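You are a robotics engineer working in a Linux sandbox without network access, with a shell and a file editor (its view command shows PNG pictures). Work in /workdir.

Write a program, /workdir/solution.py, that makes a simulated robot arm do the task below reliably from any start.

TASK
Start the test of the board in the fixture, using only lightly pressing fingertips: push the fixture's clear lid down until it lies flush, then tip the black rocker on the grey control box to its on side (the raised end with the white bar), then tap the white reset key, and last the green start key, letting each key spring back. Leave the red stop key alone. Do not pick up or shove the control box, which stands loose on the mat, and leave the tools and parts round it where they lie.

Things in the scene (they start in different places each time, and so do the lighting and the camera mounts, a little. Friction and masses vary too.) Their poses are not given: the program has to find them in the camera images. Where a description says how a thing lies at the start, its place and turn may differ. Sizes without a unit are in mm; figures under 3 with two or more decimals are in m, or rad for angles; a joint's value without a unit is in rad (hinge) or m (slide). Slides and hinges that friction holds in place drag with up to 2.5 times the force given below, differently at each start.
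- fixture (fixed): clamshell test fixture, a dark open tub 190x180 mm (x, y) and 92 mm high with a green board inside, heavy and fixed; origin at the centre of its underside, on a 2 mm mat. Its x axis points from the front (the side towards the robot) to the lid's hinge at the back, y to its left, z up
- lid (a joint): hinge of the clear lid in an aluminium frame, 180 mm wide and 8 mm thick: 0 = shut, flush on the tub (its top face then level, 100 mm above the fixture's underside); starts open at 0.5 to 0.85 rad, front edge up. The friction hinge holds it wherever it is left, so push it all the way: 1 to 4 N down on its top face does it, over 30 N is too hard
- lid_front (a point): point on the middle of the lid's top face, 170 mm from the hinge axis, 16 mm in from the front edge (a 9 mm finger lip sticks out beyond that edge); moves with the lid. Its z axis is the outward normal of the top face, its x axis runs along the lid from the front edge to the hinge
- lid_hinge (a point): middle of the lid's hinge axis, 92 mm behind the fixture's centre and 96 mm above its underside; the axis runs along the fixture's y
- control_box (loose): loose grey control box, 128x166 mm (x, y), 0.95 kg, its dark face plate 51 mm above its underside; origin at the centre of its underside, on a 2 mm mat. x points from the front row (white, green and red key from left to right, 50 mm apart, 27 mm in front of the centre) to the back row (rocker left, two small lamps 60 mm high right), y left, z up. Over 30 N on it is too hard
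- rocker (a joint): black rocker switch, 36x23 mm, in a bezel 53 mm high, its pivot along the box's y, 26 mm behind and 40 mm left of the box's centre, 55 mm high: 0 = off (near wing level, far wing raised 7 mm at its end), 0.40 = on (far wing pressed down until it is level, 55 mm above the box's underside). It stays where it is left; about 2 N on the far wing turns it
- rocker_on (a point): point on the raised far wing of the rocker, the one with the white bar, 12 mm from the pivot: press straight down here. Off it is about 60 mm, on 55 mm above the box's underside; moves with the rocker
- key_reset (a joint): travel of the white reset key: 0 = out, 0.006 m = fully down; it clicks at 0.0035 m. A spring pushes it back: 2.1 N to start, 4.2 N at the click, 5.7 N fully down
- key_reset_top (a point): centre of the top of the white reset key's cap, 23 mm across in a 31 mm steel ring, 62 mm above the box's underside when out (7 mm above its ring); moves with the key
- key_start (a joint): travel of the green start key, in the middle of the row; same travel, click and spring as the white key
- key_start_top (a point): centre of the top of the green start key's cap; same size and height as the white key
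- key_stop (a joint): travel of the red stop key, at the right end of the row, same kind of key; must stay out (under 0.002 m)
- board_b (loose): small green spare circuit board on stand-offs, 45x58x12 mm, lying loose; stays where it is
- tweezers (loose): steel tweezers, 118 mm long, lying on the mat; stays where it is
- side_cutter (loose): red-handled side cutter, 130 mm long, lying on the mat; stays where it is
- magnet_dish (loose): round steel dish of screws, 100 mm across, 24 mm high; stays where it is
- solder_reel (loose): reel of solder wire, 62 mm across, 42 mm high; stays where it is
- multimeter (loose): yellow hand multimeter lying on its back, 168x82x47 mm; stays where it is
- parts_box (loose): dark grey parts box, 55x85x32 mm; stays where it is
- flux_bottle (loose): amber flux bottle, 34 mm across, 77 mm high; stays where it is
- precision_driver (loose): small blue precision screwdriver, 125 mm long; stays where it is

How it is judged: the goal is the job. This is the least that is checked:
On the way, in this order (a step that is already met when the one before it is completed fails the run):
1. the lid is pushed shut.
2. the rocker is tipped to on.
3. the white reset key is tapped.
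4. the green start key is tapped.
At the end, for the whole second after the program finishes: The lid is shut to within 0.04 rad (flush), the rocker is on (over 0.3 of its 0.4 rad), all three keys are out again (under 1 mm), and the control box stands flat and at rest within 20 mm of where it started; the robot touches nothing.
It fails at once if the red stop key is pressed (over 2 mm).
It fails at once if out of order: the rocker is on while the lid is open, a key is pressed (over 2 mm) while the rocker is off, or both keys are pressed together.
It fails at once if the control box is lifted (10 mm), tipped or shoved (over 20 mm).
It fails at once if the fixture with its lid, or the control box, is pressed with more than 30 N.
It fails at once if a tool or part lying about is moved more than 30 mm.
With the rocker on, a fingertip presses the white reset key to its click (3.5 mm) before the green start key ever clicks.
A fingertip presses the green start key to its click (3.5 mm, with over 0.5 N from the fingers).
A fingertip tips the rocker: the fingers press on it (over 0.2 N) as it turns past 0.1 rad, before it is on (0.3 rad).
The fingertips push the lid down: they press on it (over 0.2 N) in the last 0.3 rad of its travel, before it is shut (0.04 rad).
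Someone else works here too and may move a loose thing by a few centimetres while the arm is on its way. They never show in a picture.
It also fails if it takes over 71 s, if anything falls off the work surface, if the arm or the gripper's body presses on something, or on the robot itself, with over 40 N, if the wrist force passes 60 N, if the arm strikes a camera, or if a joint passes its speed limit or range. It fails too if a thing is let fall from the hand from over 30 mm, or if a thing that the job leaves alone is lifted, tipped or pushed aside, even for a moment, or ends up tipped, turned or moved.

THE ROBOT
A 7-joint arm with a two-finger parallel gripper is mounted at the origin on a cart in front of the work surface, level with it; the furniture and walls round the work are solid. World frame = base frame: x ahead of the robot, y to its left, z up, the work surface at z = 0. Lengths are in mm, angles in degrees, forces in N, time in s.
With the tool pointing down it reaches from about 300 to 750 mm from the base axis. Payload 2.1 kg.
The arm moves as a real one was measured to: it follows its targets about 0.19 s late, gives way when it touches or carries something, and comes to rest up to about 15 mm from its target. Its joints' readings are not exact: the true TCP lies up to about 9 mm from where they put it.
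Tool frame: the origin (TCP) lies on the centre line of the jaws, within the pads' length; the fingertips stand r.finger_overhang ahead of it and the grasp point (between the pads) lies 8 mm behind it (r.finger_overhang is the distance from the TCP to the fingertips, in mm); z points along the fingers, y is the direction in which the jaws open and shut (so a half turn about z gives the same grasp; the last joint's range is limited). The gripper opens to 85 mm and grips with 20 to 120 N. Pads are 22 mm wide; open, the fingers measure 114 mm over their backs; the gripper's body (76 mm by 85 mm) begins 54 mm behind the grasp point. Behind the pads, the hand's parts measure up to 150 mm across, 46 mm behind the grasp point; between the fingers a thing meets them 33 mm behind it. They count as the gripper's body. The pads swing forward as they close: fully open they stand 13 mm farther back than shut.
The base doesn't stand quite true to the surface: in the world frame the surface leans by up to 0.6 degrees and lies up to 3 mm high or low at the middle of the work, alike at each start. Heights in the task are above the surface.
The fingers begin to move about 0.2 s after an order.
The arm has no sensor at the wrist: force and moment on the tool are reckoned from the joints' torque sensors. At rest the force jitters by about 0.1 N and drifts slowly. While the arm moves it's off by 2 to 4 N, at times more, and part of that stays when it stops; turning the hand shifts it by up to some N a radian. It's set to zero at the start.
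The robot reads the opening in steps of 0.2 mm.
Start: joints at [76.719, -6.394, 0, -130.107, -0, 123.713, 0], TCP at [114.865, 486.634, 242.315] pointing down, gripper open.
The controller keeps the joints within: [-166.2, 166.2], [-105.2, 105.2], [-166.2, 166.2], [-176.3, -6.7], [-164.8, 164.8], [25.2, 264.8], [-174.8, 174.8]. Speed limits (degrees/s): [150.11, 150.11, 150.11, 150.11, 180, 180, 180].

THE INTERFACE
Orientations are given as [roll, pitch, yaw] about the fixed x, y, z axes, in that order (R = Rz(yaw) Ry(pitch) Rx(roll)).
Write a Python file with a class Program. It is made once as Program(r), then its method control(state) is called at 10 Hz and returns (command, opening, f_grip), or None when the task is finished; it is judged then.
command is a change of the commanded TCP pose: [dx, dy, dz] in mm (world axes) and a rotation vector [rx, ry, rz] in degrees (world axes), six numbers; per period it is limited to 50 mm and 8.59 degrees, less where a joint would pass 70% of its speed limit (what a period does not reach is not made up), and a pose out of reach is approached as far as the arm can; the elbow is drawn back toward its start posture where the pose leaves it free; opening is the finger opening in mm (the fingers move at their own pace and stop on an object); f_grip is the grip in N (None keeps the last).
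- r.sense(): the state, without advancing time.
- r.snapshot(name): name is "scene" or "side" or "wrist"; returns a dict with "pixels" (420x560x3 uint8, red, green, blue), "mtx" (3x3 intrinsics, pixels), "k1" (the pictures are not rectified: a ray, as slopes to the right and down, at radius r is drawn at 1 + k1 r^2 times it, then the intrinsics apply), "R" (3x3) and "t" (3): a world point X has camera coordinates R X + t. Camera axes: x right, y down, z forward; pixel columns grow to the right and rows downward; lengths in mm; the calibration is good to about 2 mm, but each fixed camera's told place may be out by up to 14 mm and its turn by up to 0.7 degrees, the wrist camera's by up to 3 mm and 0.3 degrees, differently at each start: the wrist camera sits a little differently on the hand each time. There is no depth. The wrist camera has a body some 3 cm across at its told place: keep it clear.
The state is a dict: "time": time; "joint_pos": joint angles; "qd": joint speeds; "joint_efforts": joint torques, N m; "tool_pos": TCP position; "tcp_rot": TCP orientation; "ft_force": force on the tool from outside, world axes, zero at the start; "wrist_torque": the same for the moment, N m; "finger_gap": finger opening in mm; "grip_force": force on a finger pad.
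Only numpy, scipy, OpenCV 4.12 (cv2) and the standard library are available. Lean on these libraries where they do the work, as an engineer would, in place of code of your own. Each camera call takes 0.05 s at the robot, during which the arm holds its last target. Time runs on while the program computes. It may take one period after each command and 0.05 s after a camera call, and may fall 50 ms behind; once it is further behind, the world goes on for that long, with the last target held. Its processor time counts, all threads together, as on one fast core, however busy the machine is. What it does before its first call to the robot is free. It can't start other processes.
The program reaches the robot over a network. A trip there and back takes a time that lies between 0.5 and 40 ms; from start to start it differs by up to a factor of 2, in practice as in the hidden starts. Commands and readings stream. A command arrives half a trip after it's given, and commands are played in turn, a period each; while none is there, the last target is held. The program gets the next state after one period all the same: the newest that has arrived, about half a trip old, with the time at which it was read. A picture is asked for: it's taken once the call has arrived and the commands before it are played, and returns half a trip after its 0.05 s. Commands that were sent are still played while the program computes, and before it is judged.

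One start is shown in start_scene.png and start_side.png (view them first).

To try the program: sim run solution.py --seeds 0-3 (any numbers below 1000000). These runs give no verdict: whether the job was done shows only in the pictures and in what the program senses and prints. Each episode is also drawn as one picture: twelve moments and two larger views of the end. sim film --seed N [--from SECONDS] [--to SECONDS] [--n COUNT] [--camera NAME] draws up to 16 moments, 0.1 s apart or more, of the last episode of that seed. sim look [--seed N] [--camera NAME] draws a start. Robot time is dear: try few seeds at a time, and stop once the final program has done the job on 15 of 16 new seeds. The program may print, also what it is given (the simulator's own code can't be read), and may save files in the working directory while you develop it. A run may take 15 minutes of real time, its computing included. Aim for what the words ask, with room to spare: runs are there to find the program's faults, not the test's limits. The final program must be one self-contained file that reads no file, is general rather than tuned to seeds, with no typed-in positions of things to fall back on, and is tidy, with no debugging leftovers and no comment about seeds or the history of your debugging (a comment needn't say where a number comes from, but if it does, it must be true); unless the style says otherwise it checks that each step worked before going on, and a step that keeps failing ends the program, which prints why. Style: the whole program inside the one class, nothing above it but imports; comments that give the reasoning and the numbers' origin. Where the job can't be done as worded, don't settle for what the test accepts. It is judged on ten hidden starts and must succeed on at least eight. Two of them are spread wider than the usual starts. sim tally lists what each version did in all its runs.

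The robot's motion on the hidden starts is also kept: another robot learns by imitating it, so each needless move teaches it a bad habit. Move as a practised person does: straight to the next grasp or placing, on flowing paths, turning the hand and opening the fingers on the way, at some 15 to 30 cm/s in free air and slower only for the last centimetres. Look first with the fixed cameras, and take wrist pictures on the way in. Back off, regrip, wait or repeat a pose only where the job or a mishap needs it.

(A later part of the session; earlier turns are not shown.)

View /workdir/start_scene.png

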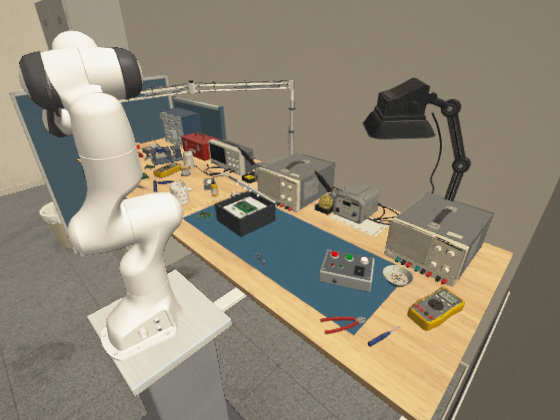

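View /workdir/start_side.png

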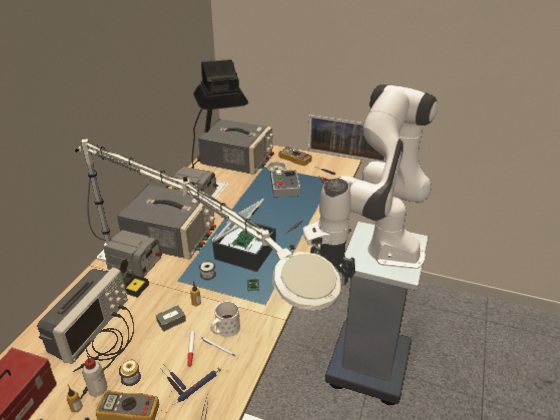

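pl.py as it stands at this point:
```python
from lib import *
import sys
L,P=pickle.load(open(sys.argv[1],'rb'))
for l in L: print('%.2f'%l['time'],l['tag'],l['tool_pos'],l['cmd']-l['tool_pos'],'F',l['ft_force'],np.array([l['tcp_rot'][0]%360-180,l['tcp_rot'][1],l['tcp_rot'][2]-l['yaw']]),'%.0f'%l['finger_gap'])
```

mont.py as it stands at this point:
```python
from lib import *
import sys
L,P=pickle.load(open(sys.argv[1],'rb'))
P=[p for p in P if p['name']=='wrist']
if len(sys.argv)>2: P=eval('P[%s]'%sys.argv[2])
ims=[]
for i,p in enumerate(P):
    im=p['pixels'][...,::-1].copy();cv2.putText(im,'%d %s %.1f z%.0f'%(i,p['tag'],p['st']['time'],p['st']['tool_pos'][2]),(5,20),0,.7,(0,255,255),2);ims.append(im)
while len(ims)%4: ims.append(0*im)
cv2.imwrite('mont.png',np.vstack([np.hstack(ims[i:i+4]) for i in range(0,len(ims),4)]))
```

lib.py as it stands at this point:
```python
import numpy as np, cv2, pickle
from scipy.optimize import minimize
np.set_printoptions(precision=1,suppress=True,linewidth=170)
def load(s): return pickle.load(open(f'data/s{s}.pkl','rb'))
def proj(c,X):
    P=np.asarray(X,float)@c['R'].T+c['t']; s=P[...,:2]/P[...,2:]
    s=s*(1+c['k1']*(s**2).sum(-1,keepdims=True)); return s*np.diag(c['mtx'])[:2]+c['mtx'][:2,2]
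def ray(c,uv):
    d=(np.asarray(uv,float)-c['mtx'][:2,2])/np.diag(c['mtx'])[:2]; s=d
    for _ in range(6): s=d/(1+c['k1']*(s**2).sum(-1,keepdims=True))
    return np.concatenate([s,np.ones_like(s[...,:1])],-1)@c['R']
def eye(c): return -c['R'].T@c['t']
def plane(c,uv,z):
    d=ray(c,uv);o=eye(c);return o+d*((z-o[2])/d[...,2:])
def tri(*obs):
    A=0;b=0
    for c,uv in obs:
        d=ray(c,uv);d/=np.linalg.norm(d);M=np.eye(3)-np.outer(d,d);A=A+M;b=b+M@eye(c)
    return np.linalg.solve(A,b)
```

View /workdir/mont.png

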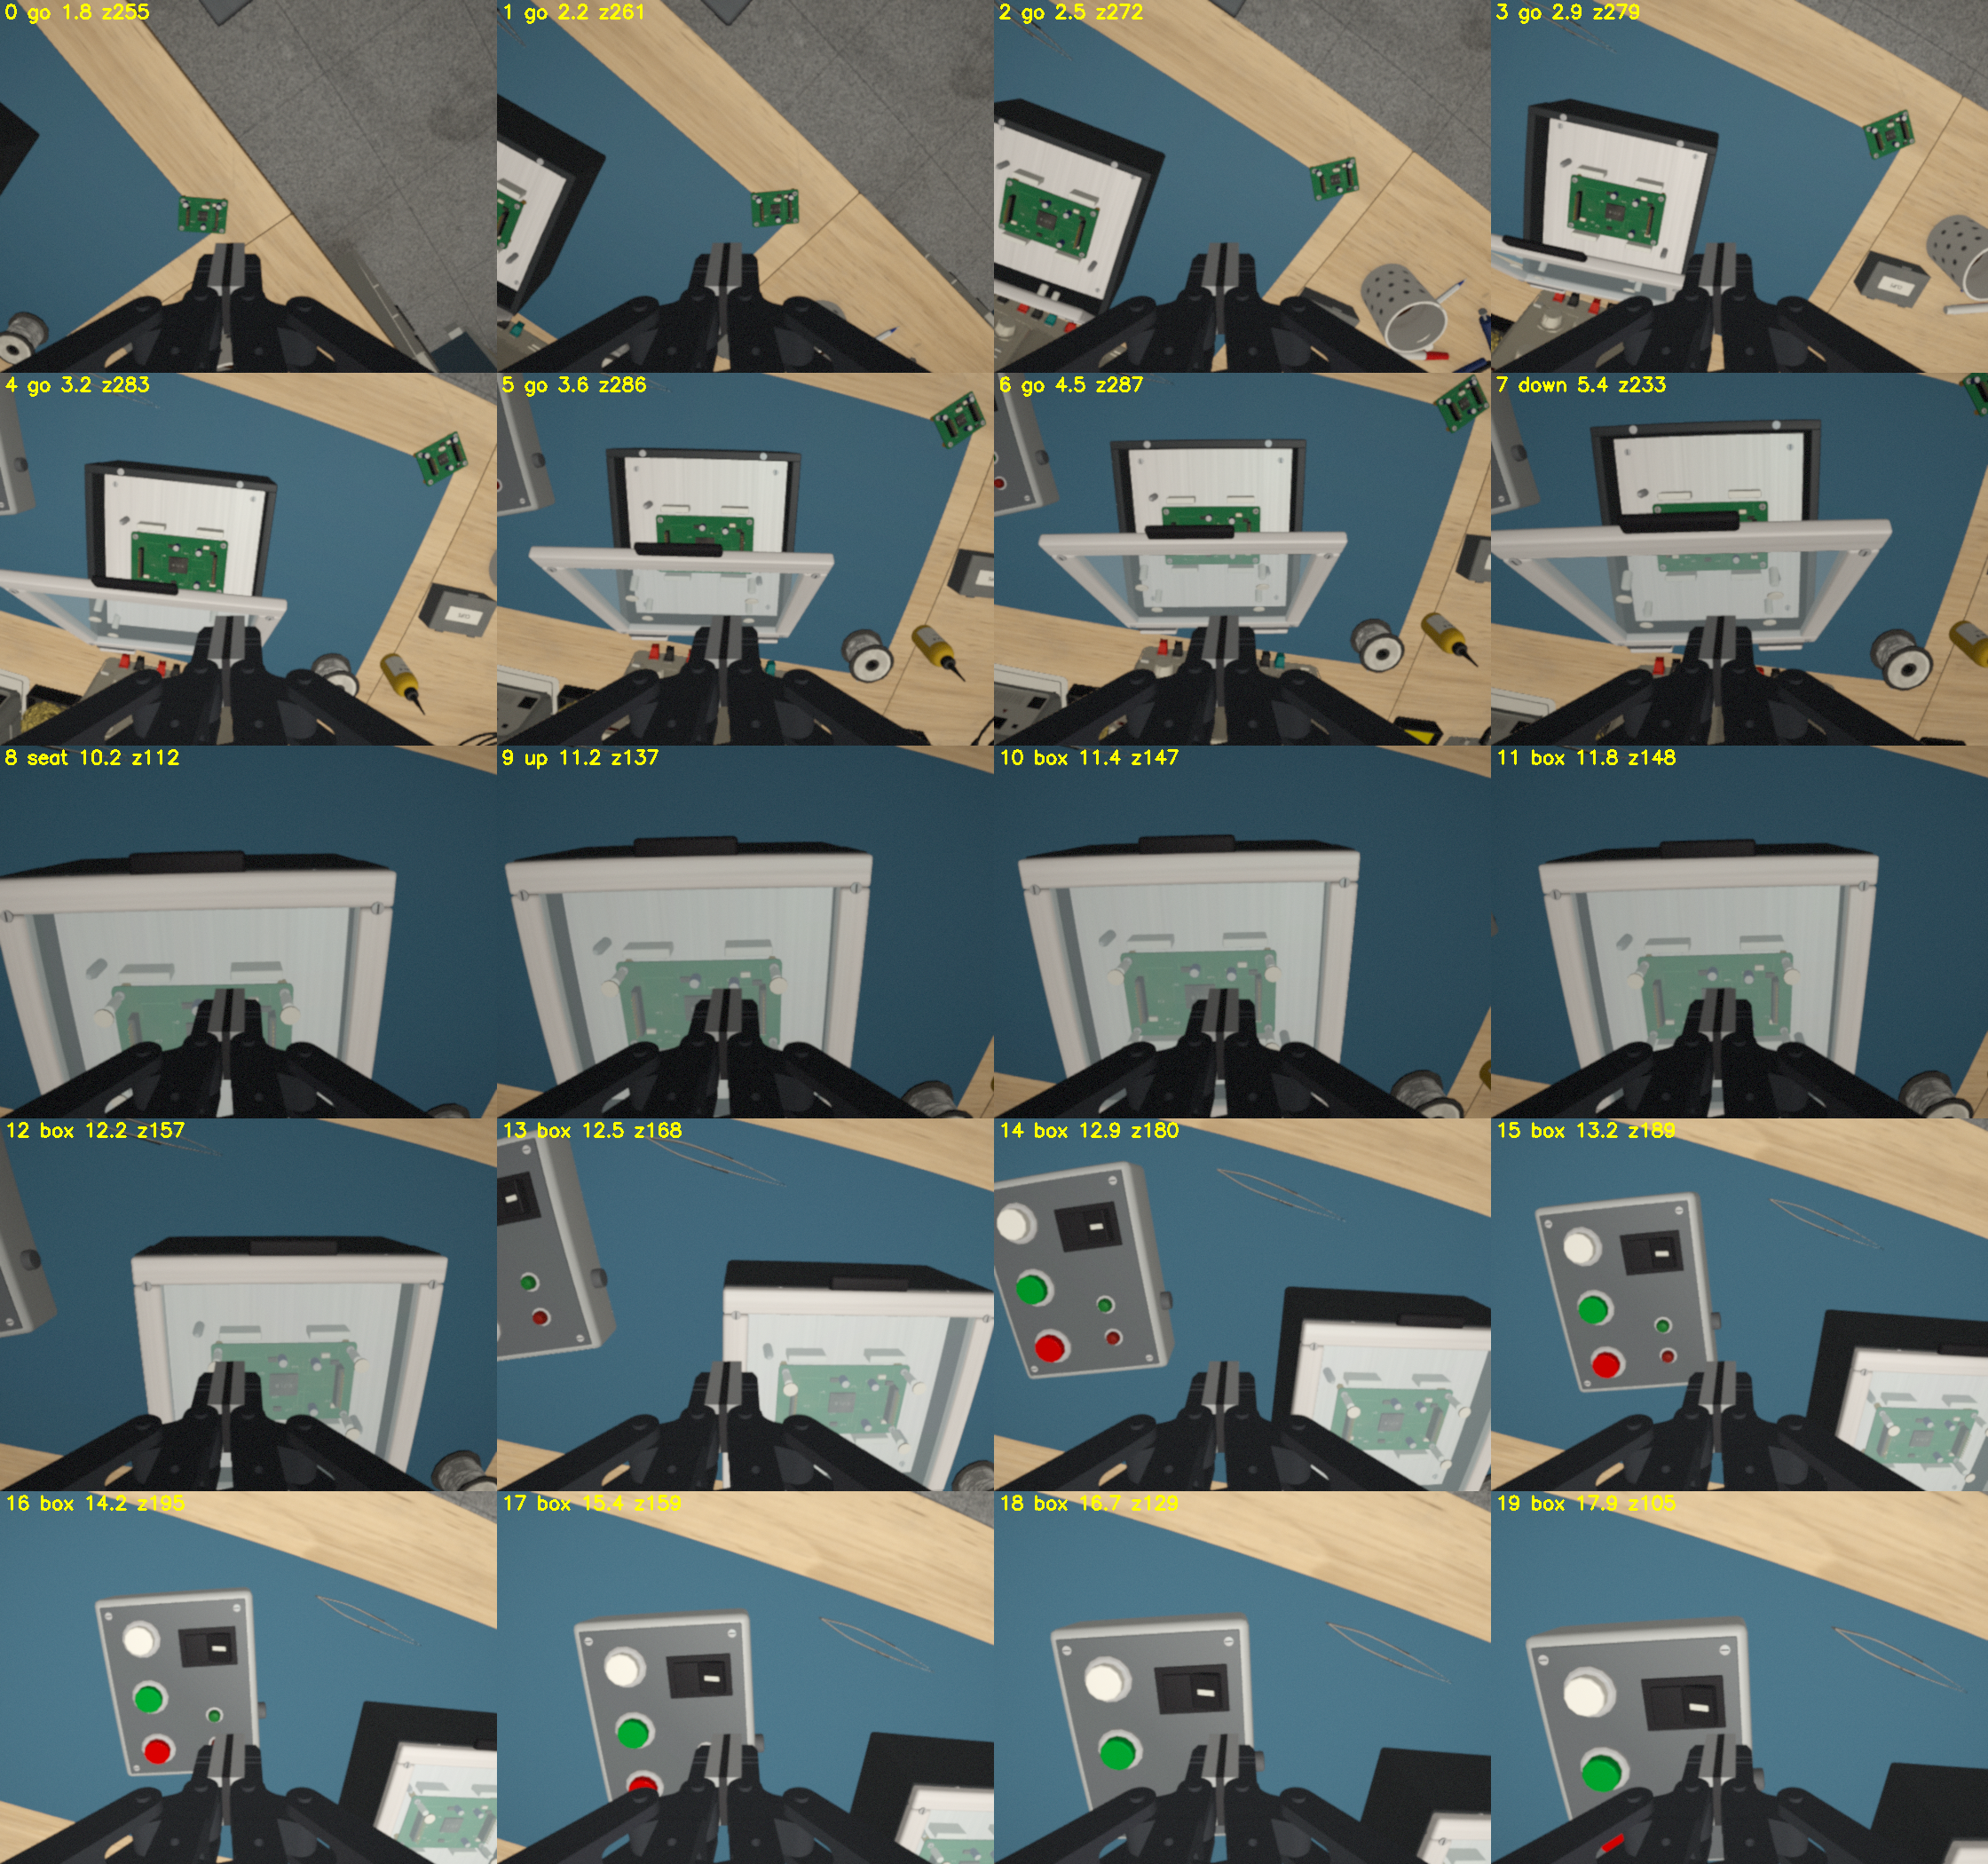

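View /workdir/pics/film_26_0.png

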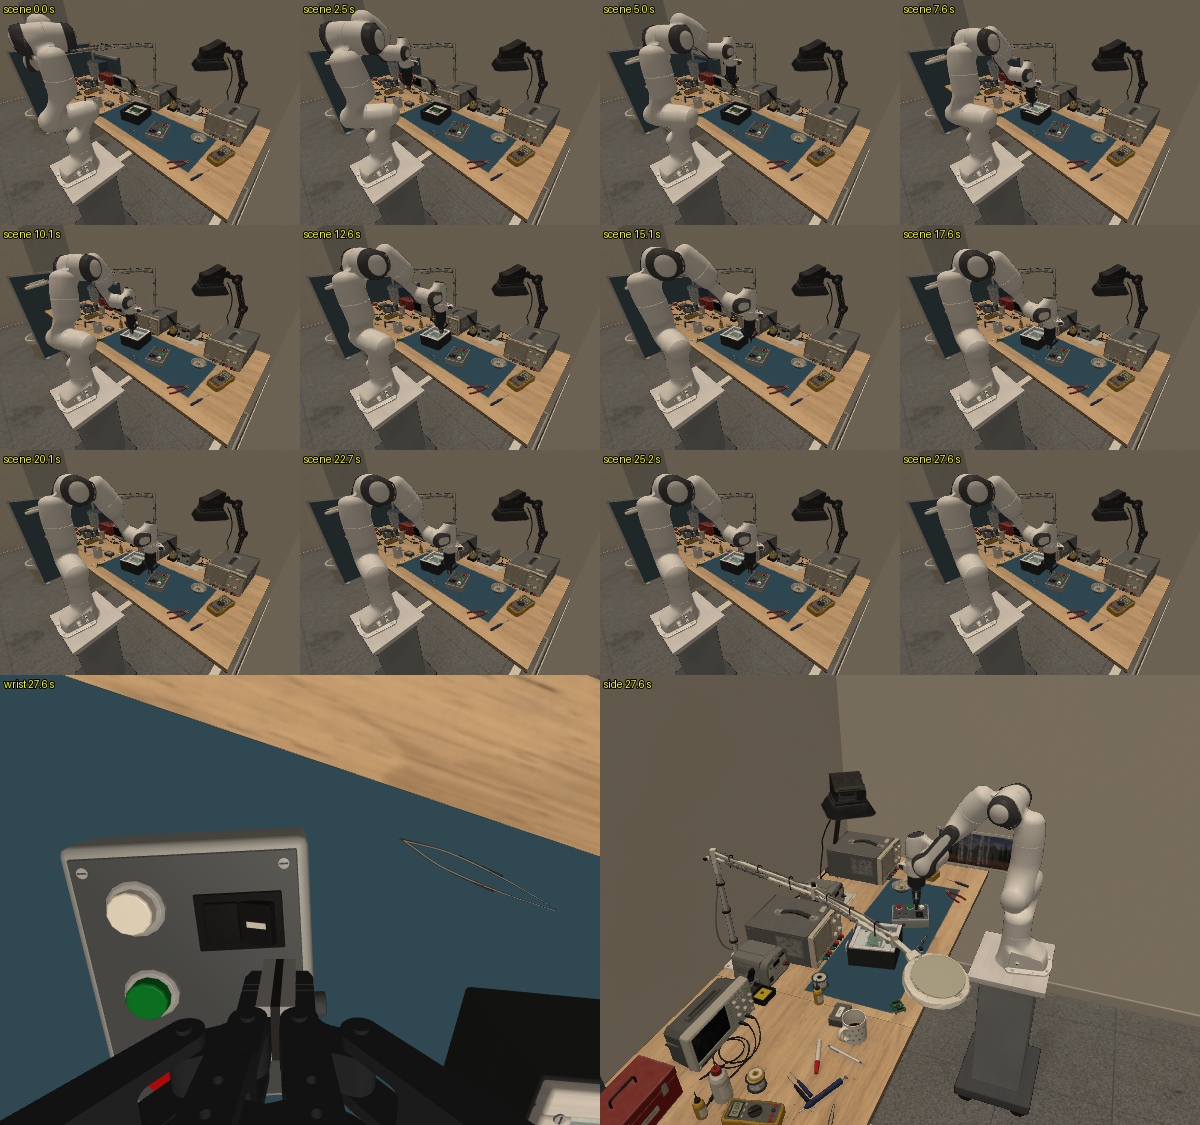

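```bash
cd /workdir; python3 pl.py data/ex_479.pkl | sed -n 44,100p; python3 mont.py data/ex_479.pkl '8:'; python3 - <<'E'
from lib import *
ims=[]
for f in ('547','479'):
    L,P=pickle.load(open(f'data/ex_{f}.pkl','rb'))
    ims.append(cv2.resize(P[-2]['pixels'][...,::-1],None,fx=1.7,fy=1.7,interpolation=cv2.INTER_CUBIC))
    from scipy.spatial.transform import Rotation as Ro
    for p in P[-8:]:
        T=Ro.from_euler('xyz',p['st']['tcp_rot'],degrees=True).as_matrix()
        print(T.T@(eye(p)-p['st']['tool_pos']),proj(p,p['st']['tool_pos']+T@[-11,0,11]))
cv2.imwrite('z.png',np.hstack(ims))
E
```

View /workdir/mont.png

View /workdir/z.png

```text
5.08 down [ 462.7 -269.4  273.1] [ 21.6  -3.7 -33.2] F [-4.3  1.3  1.1] [-0.3  0.5 -0.5] 0
5.18 down [ 468.1 -269.2  262.3] [ 19.5  -3.9 -29.3] F [-4.2  1.   1.3] [-0.3  0.6 -0.5] 0
5.28 down [ 473.5 -268.9  250.3] [ 15.5  -4.1 -19.8] F [-3.5  0.9  0. ] [-0.3  0.7 -0.4] 0
5.38 arc [ 477.8 -268.8  238.8] [11.2 -4.3 -8.3] F [-3.5  0.8  0.2] [-0.3  0.9 -0.4] 0
5.54 arc [ 481.6 -269.   227.4] [ 1.2 -3.8 -2. ] F [-2.7  1.1 -0.3] [-0.4  1.2 -0.4] 0
5.64 arc [ 482.4 -269.6  225.6] [-5.4 -3.  -5.7] F [-4.3  0.9  0.3] [-0.4  1.3 -0.4] 0
5.74 arc [ 482.2 -270.4  225.5] [-10.8  -1.9 -11.3] F [-4.2  1.1  1.3] [-0.4  1.2 -0.5] 0
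5.84 arc [ 480.7 -272.1  223.8] [-14.5  -0.  -15.7] F [-3.5  0.9  1.2] [-0.4  1.2 -0.5] 0
5.94 arc [ 477.3 -273.6  218.7] [-16.    1.7 -17. ] F [-3.5  1.1  1. ] [-0.3  1.2 -0.6] 0
6.04 arc [ 472.8 -274.4  211.6] [-16.1   2.7 -16.4] F [-2.4  0.6  0.8] [-0.2  1.3 -0.7] 0
6.14 arc [ 468.6 -274.7  204.7] [-16.1   3.2 -16.3] F [-3.9  1.3  2.1] [-0.2  1.3 -0.7] -0
6.24 arc [ 464.8 -274.6  199.3] [-16.1   3.2 -17.9] F [-3.8  1.3  3.5] [-0.1  1.3 -0.7] -0
6.34 arc [ 460.6 -274.4  193.7] [-15.3   3.1 -19.6] F [-4.2  0.7  2.6] [-0.1  1.2 -0.7] -0
6.44 arc [ 456.1 -274.1  187.5] [-13.9   3.  -20.7] F [-3.3  1.5  3.3] [-0.   1.1 -0.7] -0
6.54 arc [ 451.7 -273.8  180.6] [-12.2   2.8 -21.3] F [-2.6  1.4  2.4] [ 0.   1.1 -0.7] -0
6.64 arc [ 447.9 -273.5  173.7] [-10.6   2.6 -22.2] F [-2.1  1.   2.6] [-0.   1.  -0.7] 0
6.74 arc [ 444.7 -273.2  167.4] [ -9.3   2.4 -23.6] F [-2.1 -0.4  1.9] [-0.1  0.8 -0.7] 0
6.84 arc [ 442.2 -273.   161.6] [ -8.2   2.2 -25.6] F [-1.7  0.8  1. ] [-0.2  0.5 -0.6] 0
6.94 arc [ 439.9 -272.8  155.4] [ -6.9   2.  -27.4] F [-0.9  0.4  2.5] [-0.3  0.4 -0.6] 0
7.04 seat [ 437.7 -272.6  148.4] [ -4.8   1.9 -21.9] F [-1.4 -0.4  1.3] [-0.4  0.4 -0.5] 0
7.14 seat [ 435.9 -272.5  140.7] [ -2.9   1.7 -15.8] F [-2.7 -0.2  2.2] [-0.5  0.4 -0.4] 0
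7.24 seat [ 434.6 -272.4  134. ] [ -1.7   1.7 -10.5] F [-2.6 -0.2  1.4] [-0.6  0.5 -0.4] 0
7.34 seat [ 434.1 -272.4  129.8] [-1.1  1.6 -7.8] F [-2.7  0.   2.2] [-0.6  0.6 -0.4] 0
7.44 seat [ 433.8 -272.4  127.8] [-0.9  1.6 -7.3] F [-3.6 -0.1  1.7] [-0.5  0.7 -0.4] 0
7.54 seat [ 433.7 -272.4  126.9] [-0.8  1.6 -7.9] F [-3.7  0.2  2.2] [-0.5  0.7 -0.4] 0
7.64 seat [ 433.6 -272.3  126.1] [-0.7  1.6 -8.6] F [-2.8 -0.1  2.3] [-0.5  0.7 -0.4] 0
7.74 seat [ 433.5 -272.3  125.1] [-0.6  1.6 -9.1] F [-2.5 -0.2  2.8] [-0.5  0.6 -0.4] 0
7.84 seat [ 433.4 -272.3  123.8] [-0.5  1.6 -9.3] F [-2.7  0.2  2.5] [-0.5  0.6 -0.4] 0
7.94 seat [ 433.3 -272.3  122.2] [-0.3  1.6 -9.3] F [-2.4 -0.7  2.6] [-0.5  0.6 -0.4] 0
8.04 seat [ 433.2 -272.3  120.6] [-0.2  1.5 -9.1] F [-2.5 -0.8  2.9] [-0.5  0.6 -0.4] 0
8.14 seat [ 433.1 -272.3  119. ] [-0.2  1.5 -9. ] F [-2.4  0.3  3.1] [-0.4  0.7 -0.4] 0
8.24 seat [ 433.1 -272.3  117.4] [-0.1  1.5 -9. ] F [-3.   0.6  2.4] [-0.4  0.7 -0.4] 0
8.34 seat [ 433.  -272.3  115.9] [-0.   1.5 -9. ] F [-2.9 -0.5  2.5] [-0.4  0.7 -0.5] 0
8.44 seat [ 433.  -272.3  114.7] [-0.1  1.5 -9.3] F [-6.3  1.4  9.1] [-0.4  0.7 -0.5] 0
8.54 seat [ 433.  -272.3  114.7] [ -0.    1.6 -10.8] F [-6.1  1.5  7.7] [-0.4  0.6 -0.5] -0
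8.64 seat [ 433.  -272.3  114.7] [ -0.    1.5 -12.2] F [-6.5  1.6  9.2] [-0.4  0.6 -0.5] -0
8.74 seat [ 433.  -272.3  114.7] [ -0.    1.5 -13.7] F [-6.7  1.6 10.5] [-0.3  0.6 -0.5] 0
8.84 seat [ 433.  -272.3  114.6] [ -0.    1.5 -15.2] F [-7.1  1.8 11.6] [-0.3  0.6 -0.5] 0
8.94 seat [ 433.  -272.3  114.6] [ -0.    1.5 -16.6] F [-7.6  2.  12.5] [-0.3  0.6 -0.5] 0
9.04 seat [ 433.  -272.3  114.6] [ -0.    1.5 -18.1] F [-7.9  2.2 13.2] [-0.2  0.6 -0.5] 0
9.14 seat [ 433.  -272.3  114.6] [ -0.    1.5 -18.1] F [-8.2  2.2 14.2] [-0.2  0.6 -0.5] 0
9.24 seat [ 433.  -272.3  114.5] [ -0.    1.5 -18. ] F [-8.6  2.5 15.4] [-0.2  0.5 -0.6] 0
9.34 seat [ 433.  -272.3  114.5] [ -0.    1.5 -18. ] F [-8.8  2.7 16.1] [-0.2  0.5 -0.6] 0
9.44 seat [ 433.  -272.3  114.5] [ -0.    1.5 -18. ] F [-8.9  2.6 16. ] [-0.2  0.5 -0.6] 0
9.54 seat [ 433.  -272.3  114.5] [ -0.    1.5 -18. ] F [-8.8  2.6 16. ] [-0.1  0.5 -0.6] 0
9.64 seat [ 433.  -272.3  114.5] [ -0.    1.6 -18. ] F [-8.7  2.6 16.1] [-0.1  0.5 -0.6] 0
9.74 seat [ 433.  -272.3  114.5] [ -0.    1.5 -18. ] F [-8.7  2.6 16.3] [-0.1  0.5 -0.6] 0
9.84 seat [ 433.  -272.3  114.5] [ -0.    1.5 -18. ] F [-9.   2.6 16.3] [-0.1  0.5 -0.6] 0
9.94 up [ 433.  -272.3  114.5] [ -0.    1.5 -15.4] F [-9.1  2.5 16.1] [-0.1  0.5 -0.6] 0
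10.22 up [ 433.  -272.3  114.5] [-0.   1.6 -8.6] F [-8.8  2.4 15.8] [-0.   0.5 -0.6] 0
10.32 up [ 433.  -272.3  114.5] [-0.   1.6  0.9] F [-8.5  2.  14. ] [-0.   0.4 -0.6] 0
10.42 up [ 433.  -272.3  114.7] [-0.1  1.6 11.8] F [-7.6  1.6  9.9] [-0.   0.4 -0.6] -0
10.52 up [ 433.1 -272.3  114.9] [-0.2  1.6 22.6] F [-6.5  1.3  4.6] [-0.   0.4 -0.6] -0
10.62 up [ 433.6 -272.   115.4] [-0.7  1.2 31.7] F [-3.4  0.6  0. ] [-0.   0.3 -0.6] 0
10.72 up [ 435.4 -271.5  118.8] [-2.4  0.7 35.1] F [-3.5  0.3 -0.7] [-0.1  0.  -0.5] 0
10.82 up [ 436.7 -271.   126.2] [-3.8  0.3 30.2] F [-2.8  1.4 -1. ] [-0.2 -0.2 -0.4] 0
10.92 box [ 437.6 -270.9  136.1] [-3.9  3.  20.7] F [-3.5  1.2 -1.3] [-0.1 -0.4 -0. ] 0
[ -78.3  -18.2 -129.6] [235.6 259.5]
[ -77.6  -18.8 -129.6] [233.9 257.8]
[ -76.7  -19.5 -129.3] [232.  256.2]
[ -78.4  -15.8 -130.1] [241.3 259.1]
[ -81.5  -10.1 -131.2] [254.9 264.7]
[ -81.5  -10.2 -131.2] [254.9 264.7]
[ -81.5  -10.1 -131.2] [255.  264.7]
[ -81.5  -10.1 -131.2] [255.  264.7]
[ -82.3    4.2 -129.8] [286.  268.2]
[ -78.5    8.1 -130.1] [294.4 259.9]
[ -77.4    3.4 -128.7] [284.3 258.9]
[ -77.9   -0.2 -130.3] [276.2 257.4]
[ -81.5  -10.1 -131.3] [255.  264.8]
[ -81.5  -10.1 -131.3] [255.  264.8]
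[ -81.5  -10.1 -131.3] [255.  264.8]
[ -81.5  -10.1 -131.3] [255.  264.8]
```

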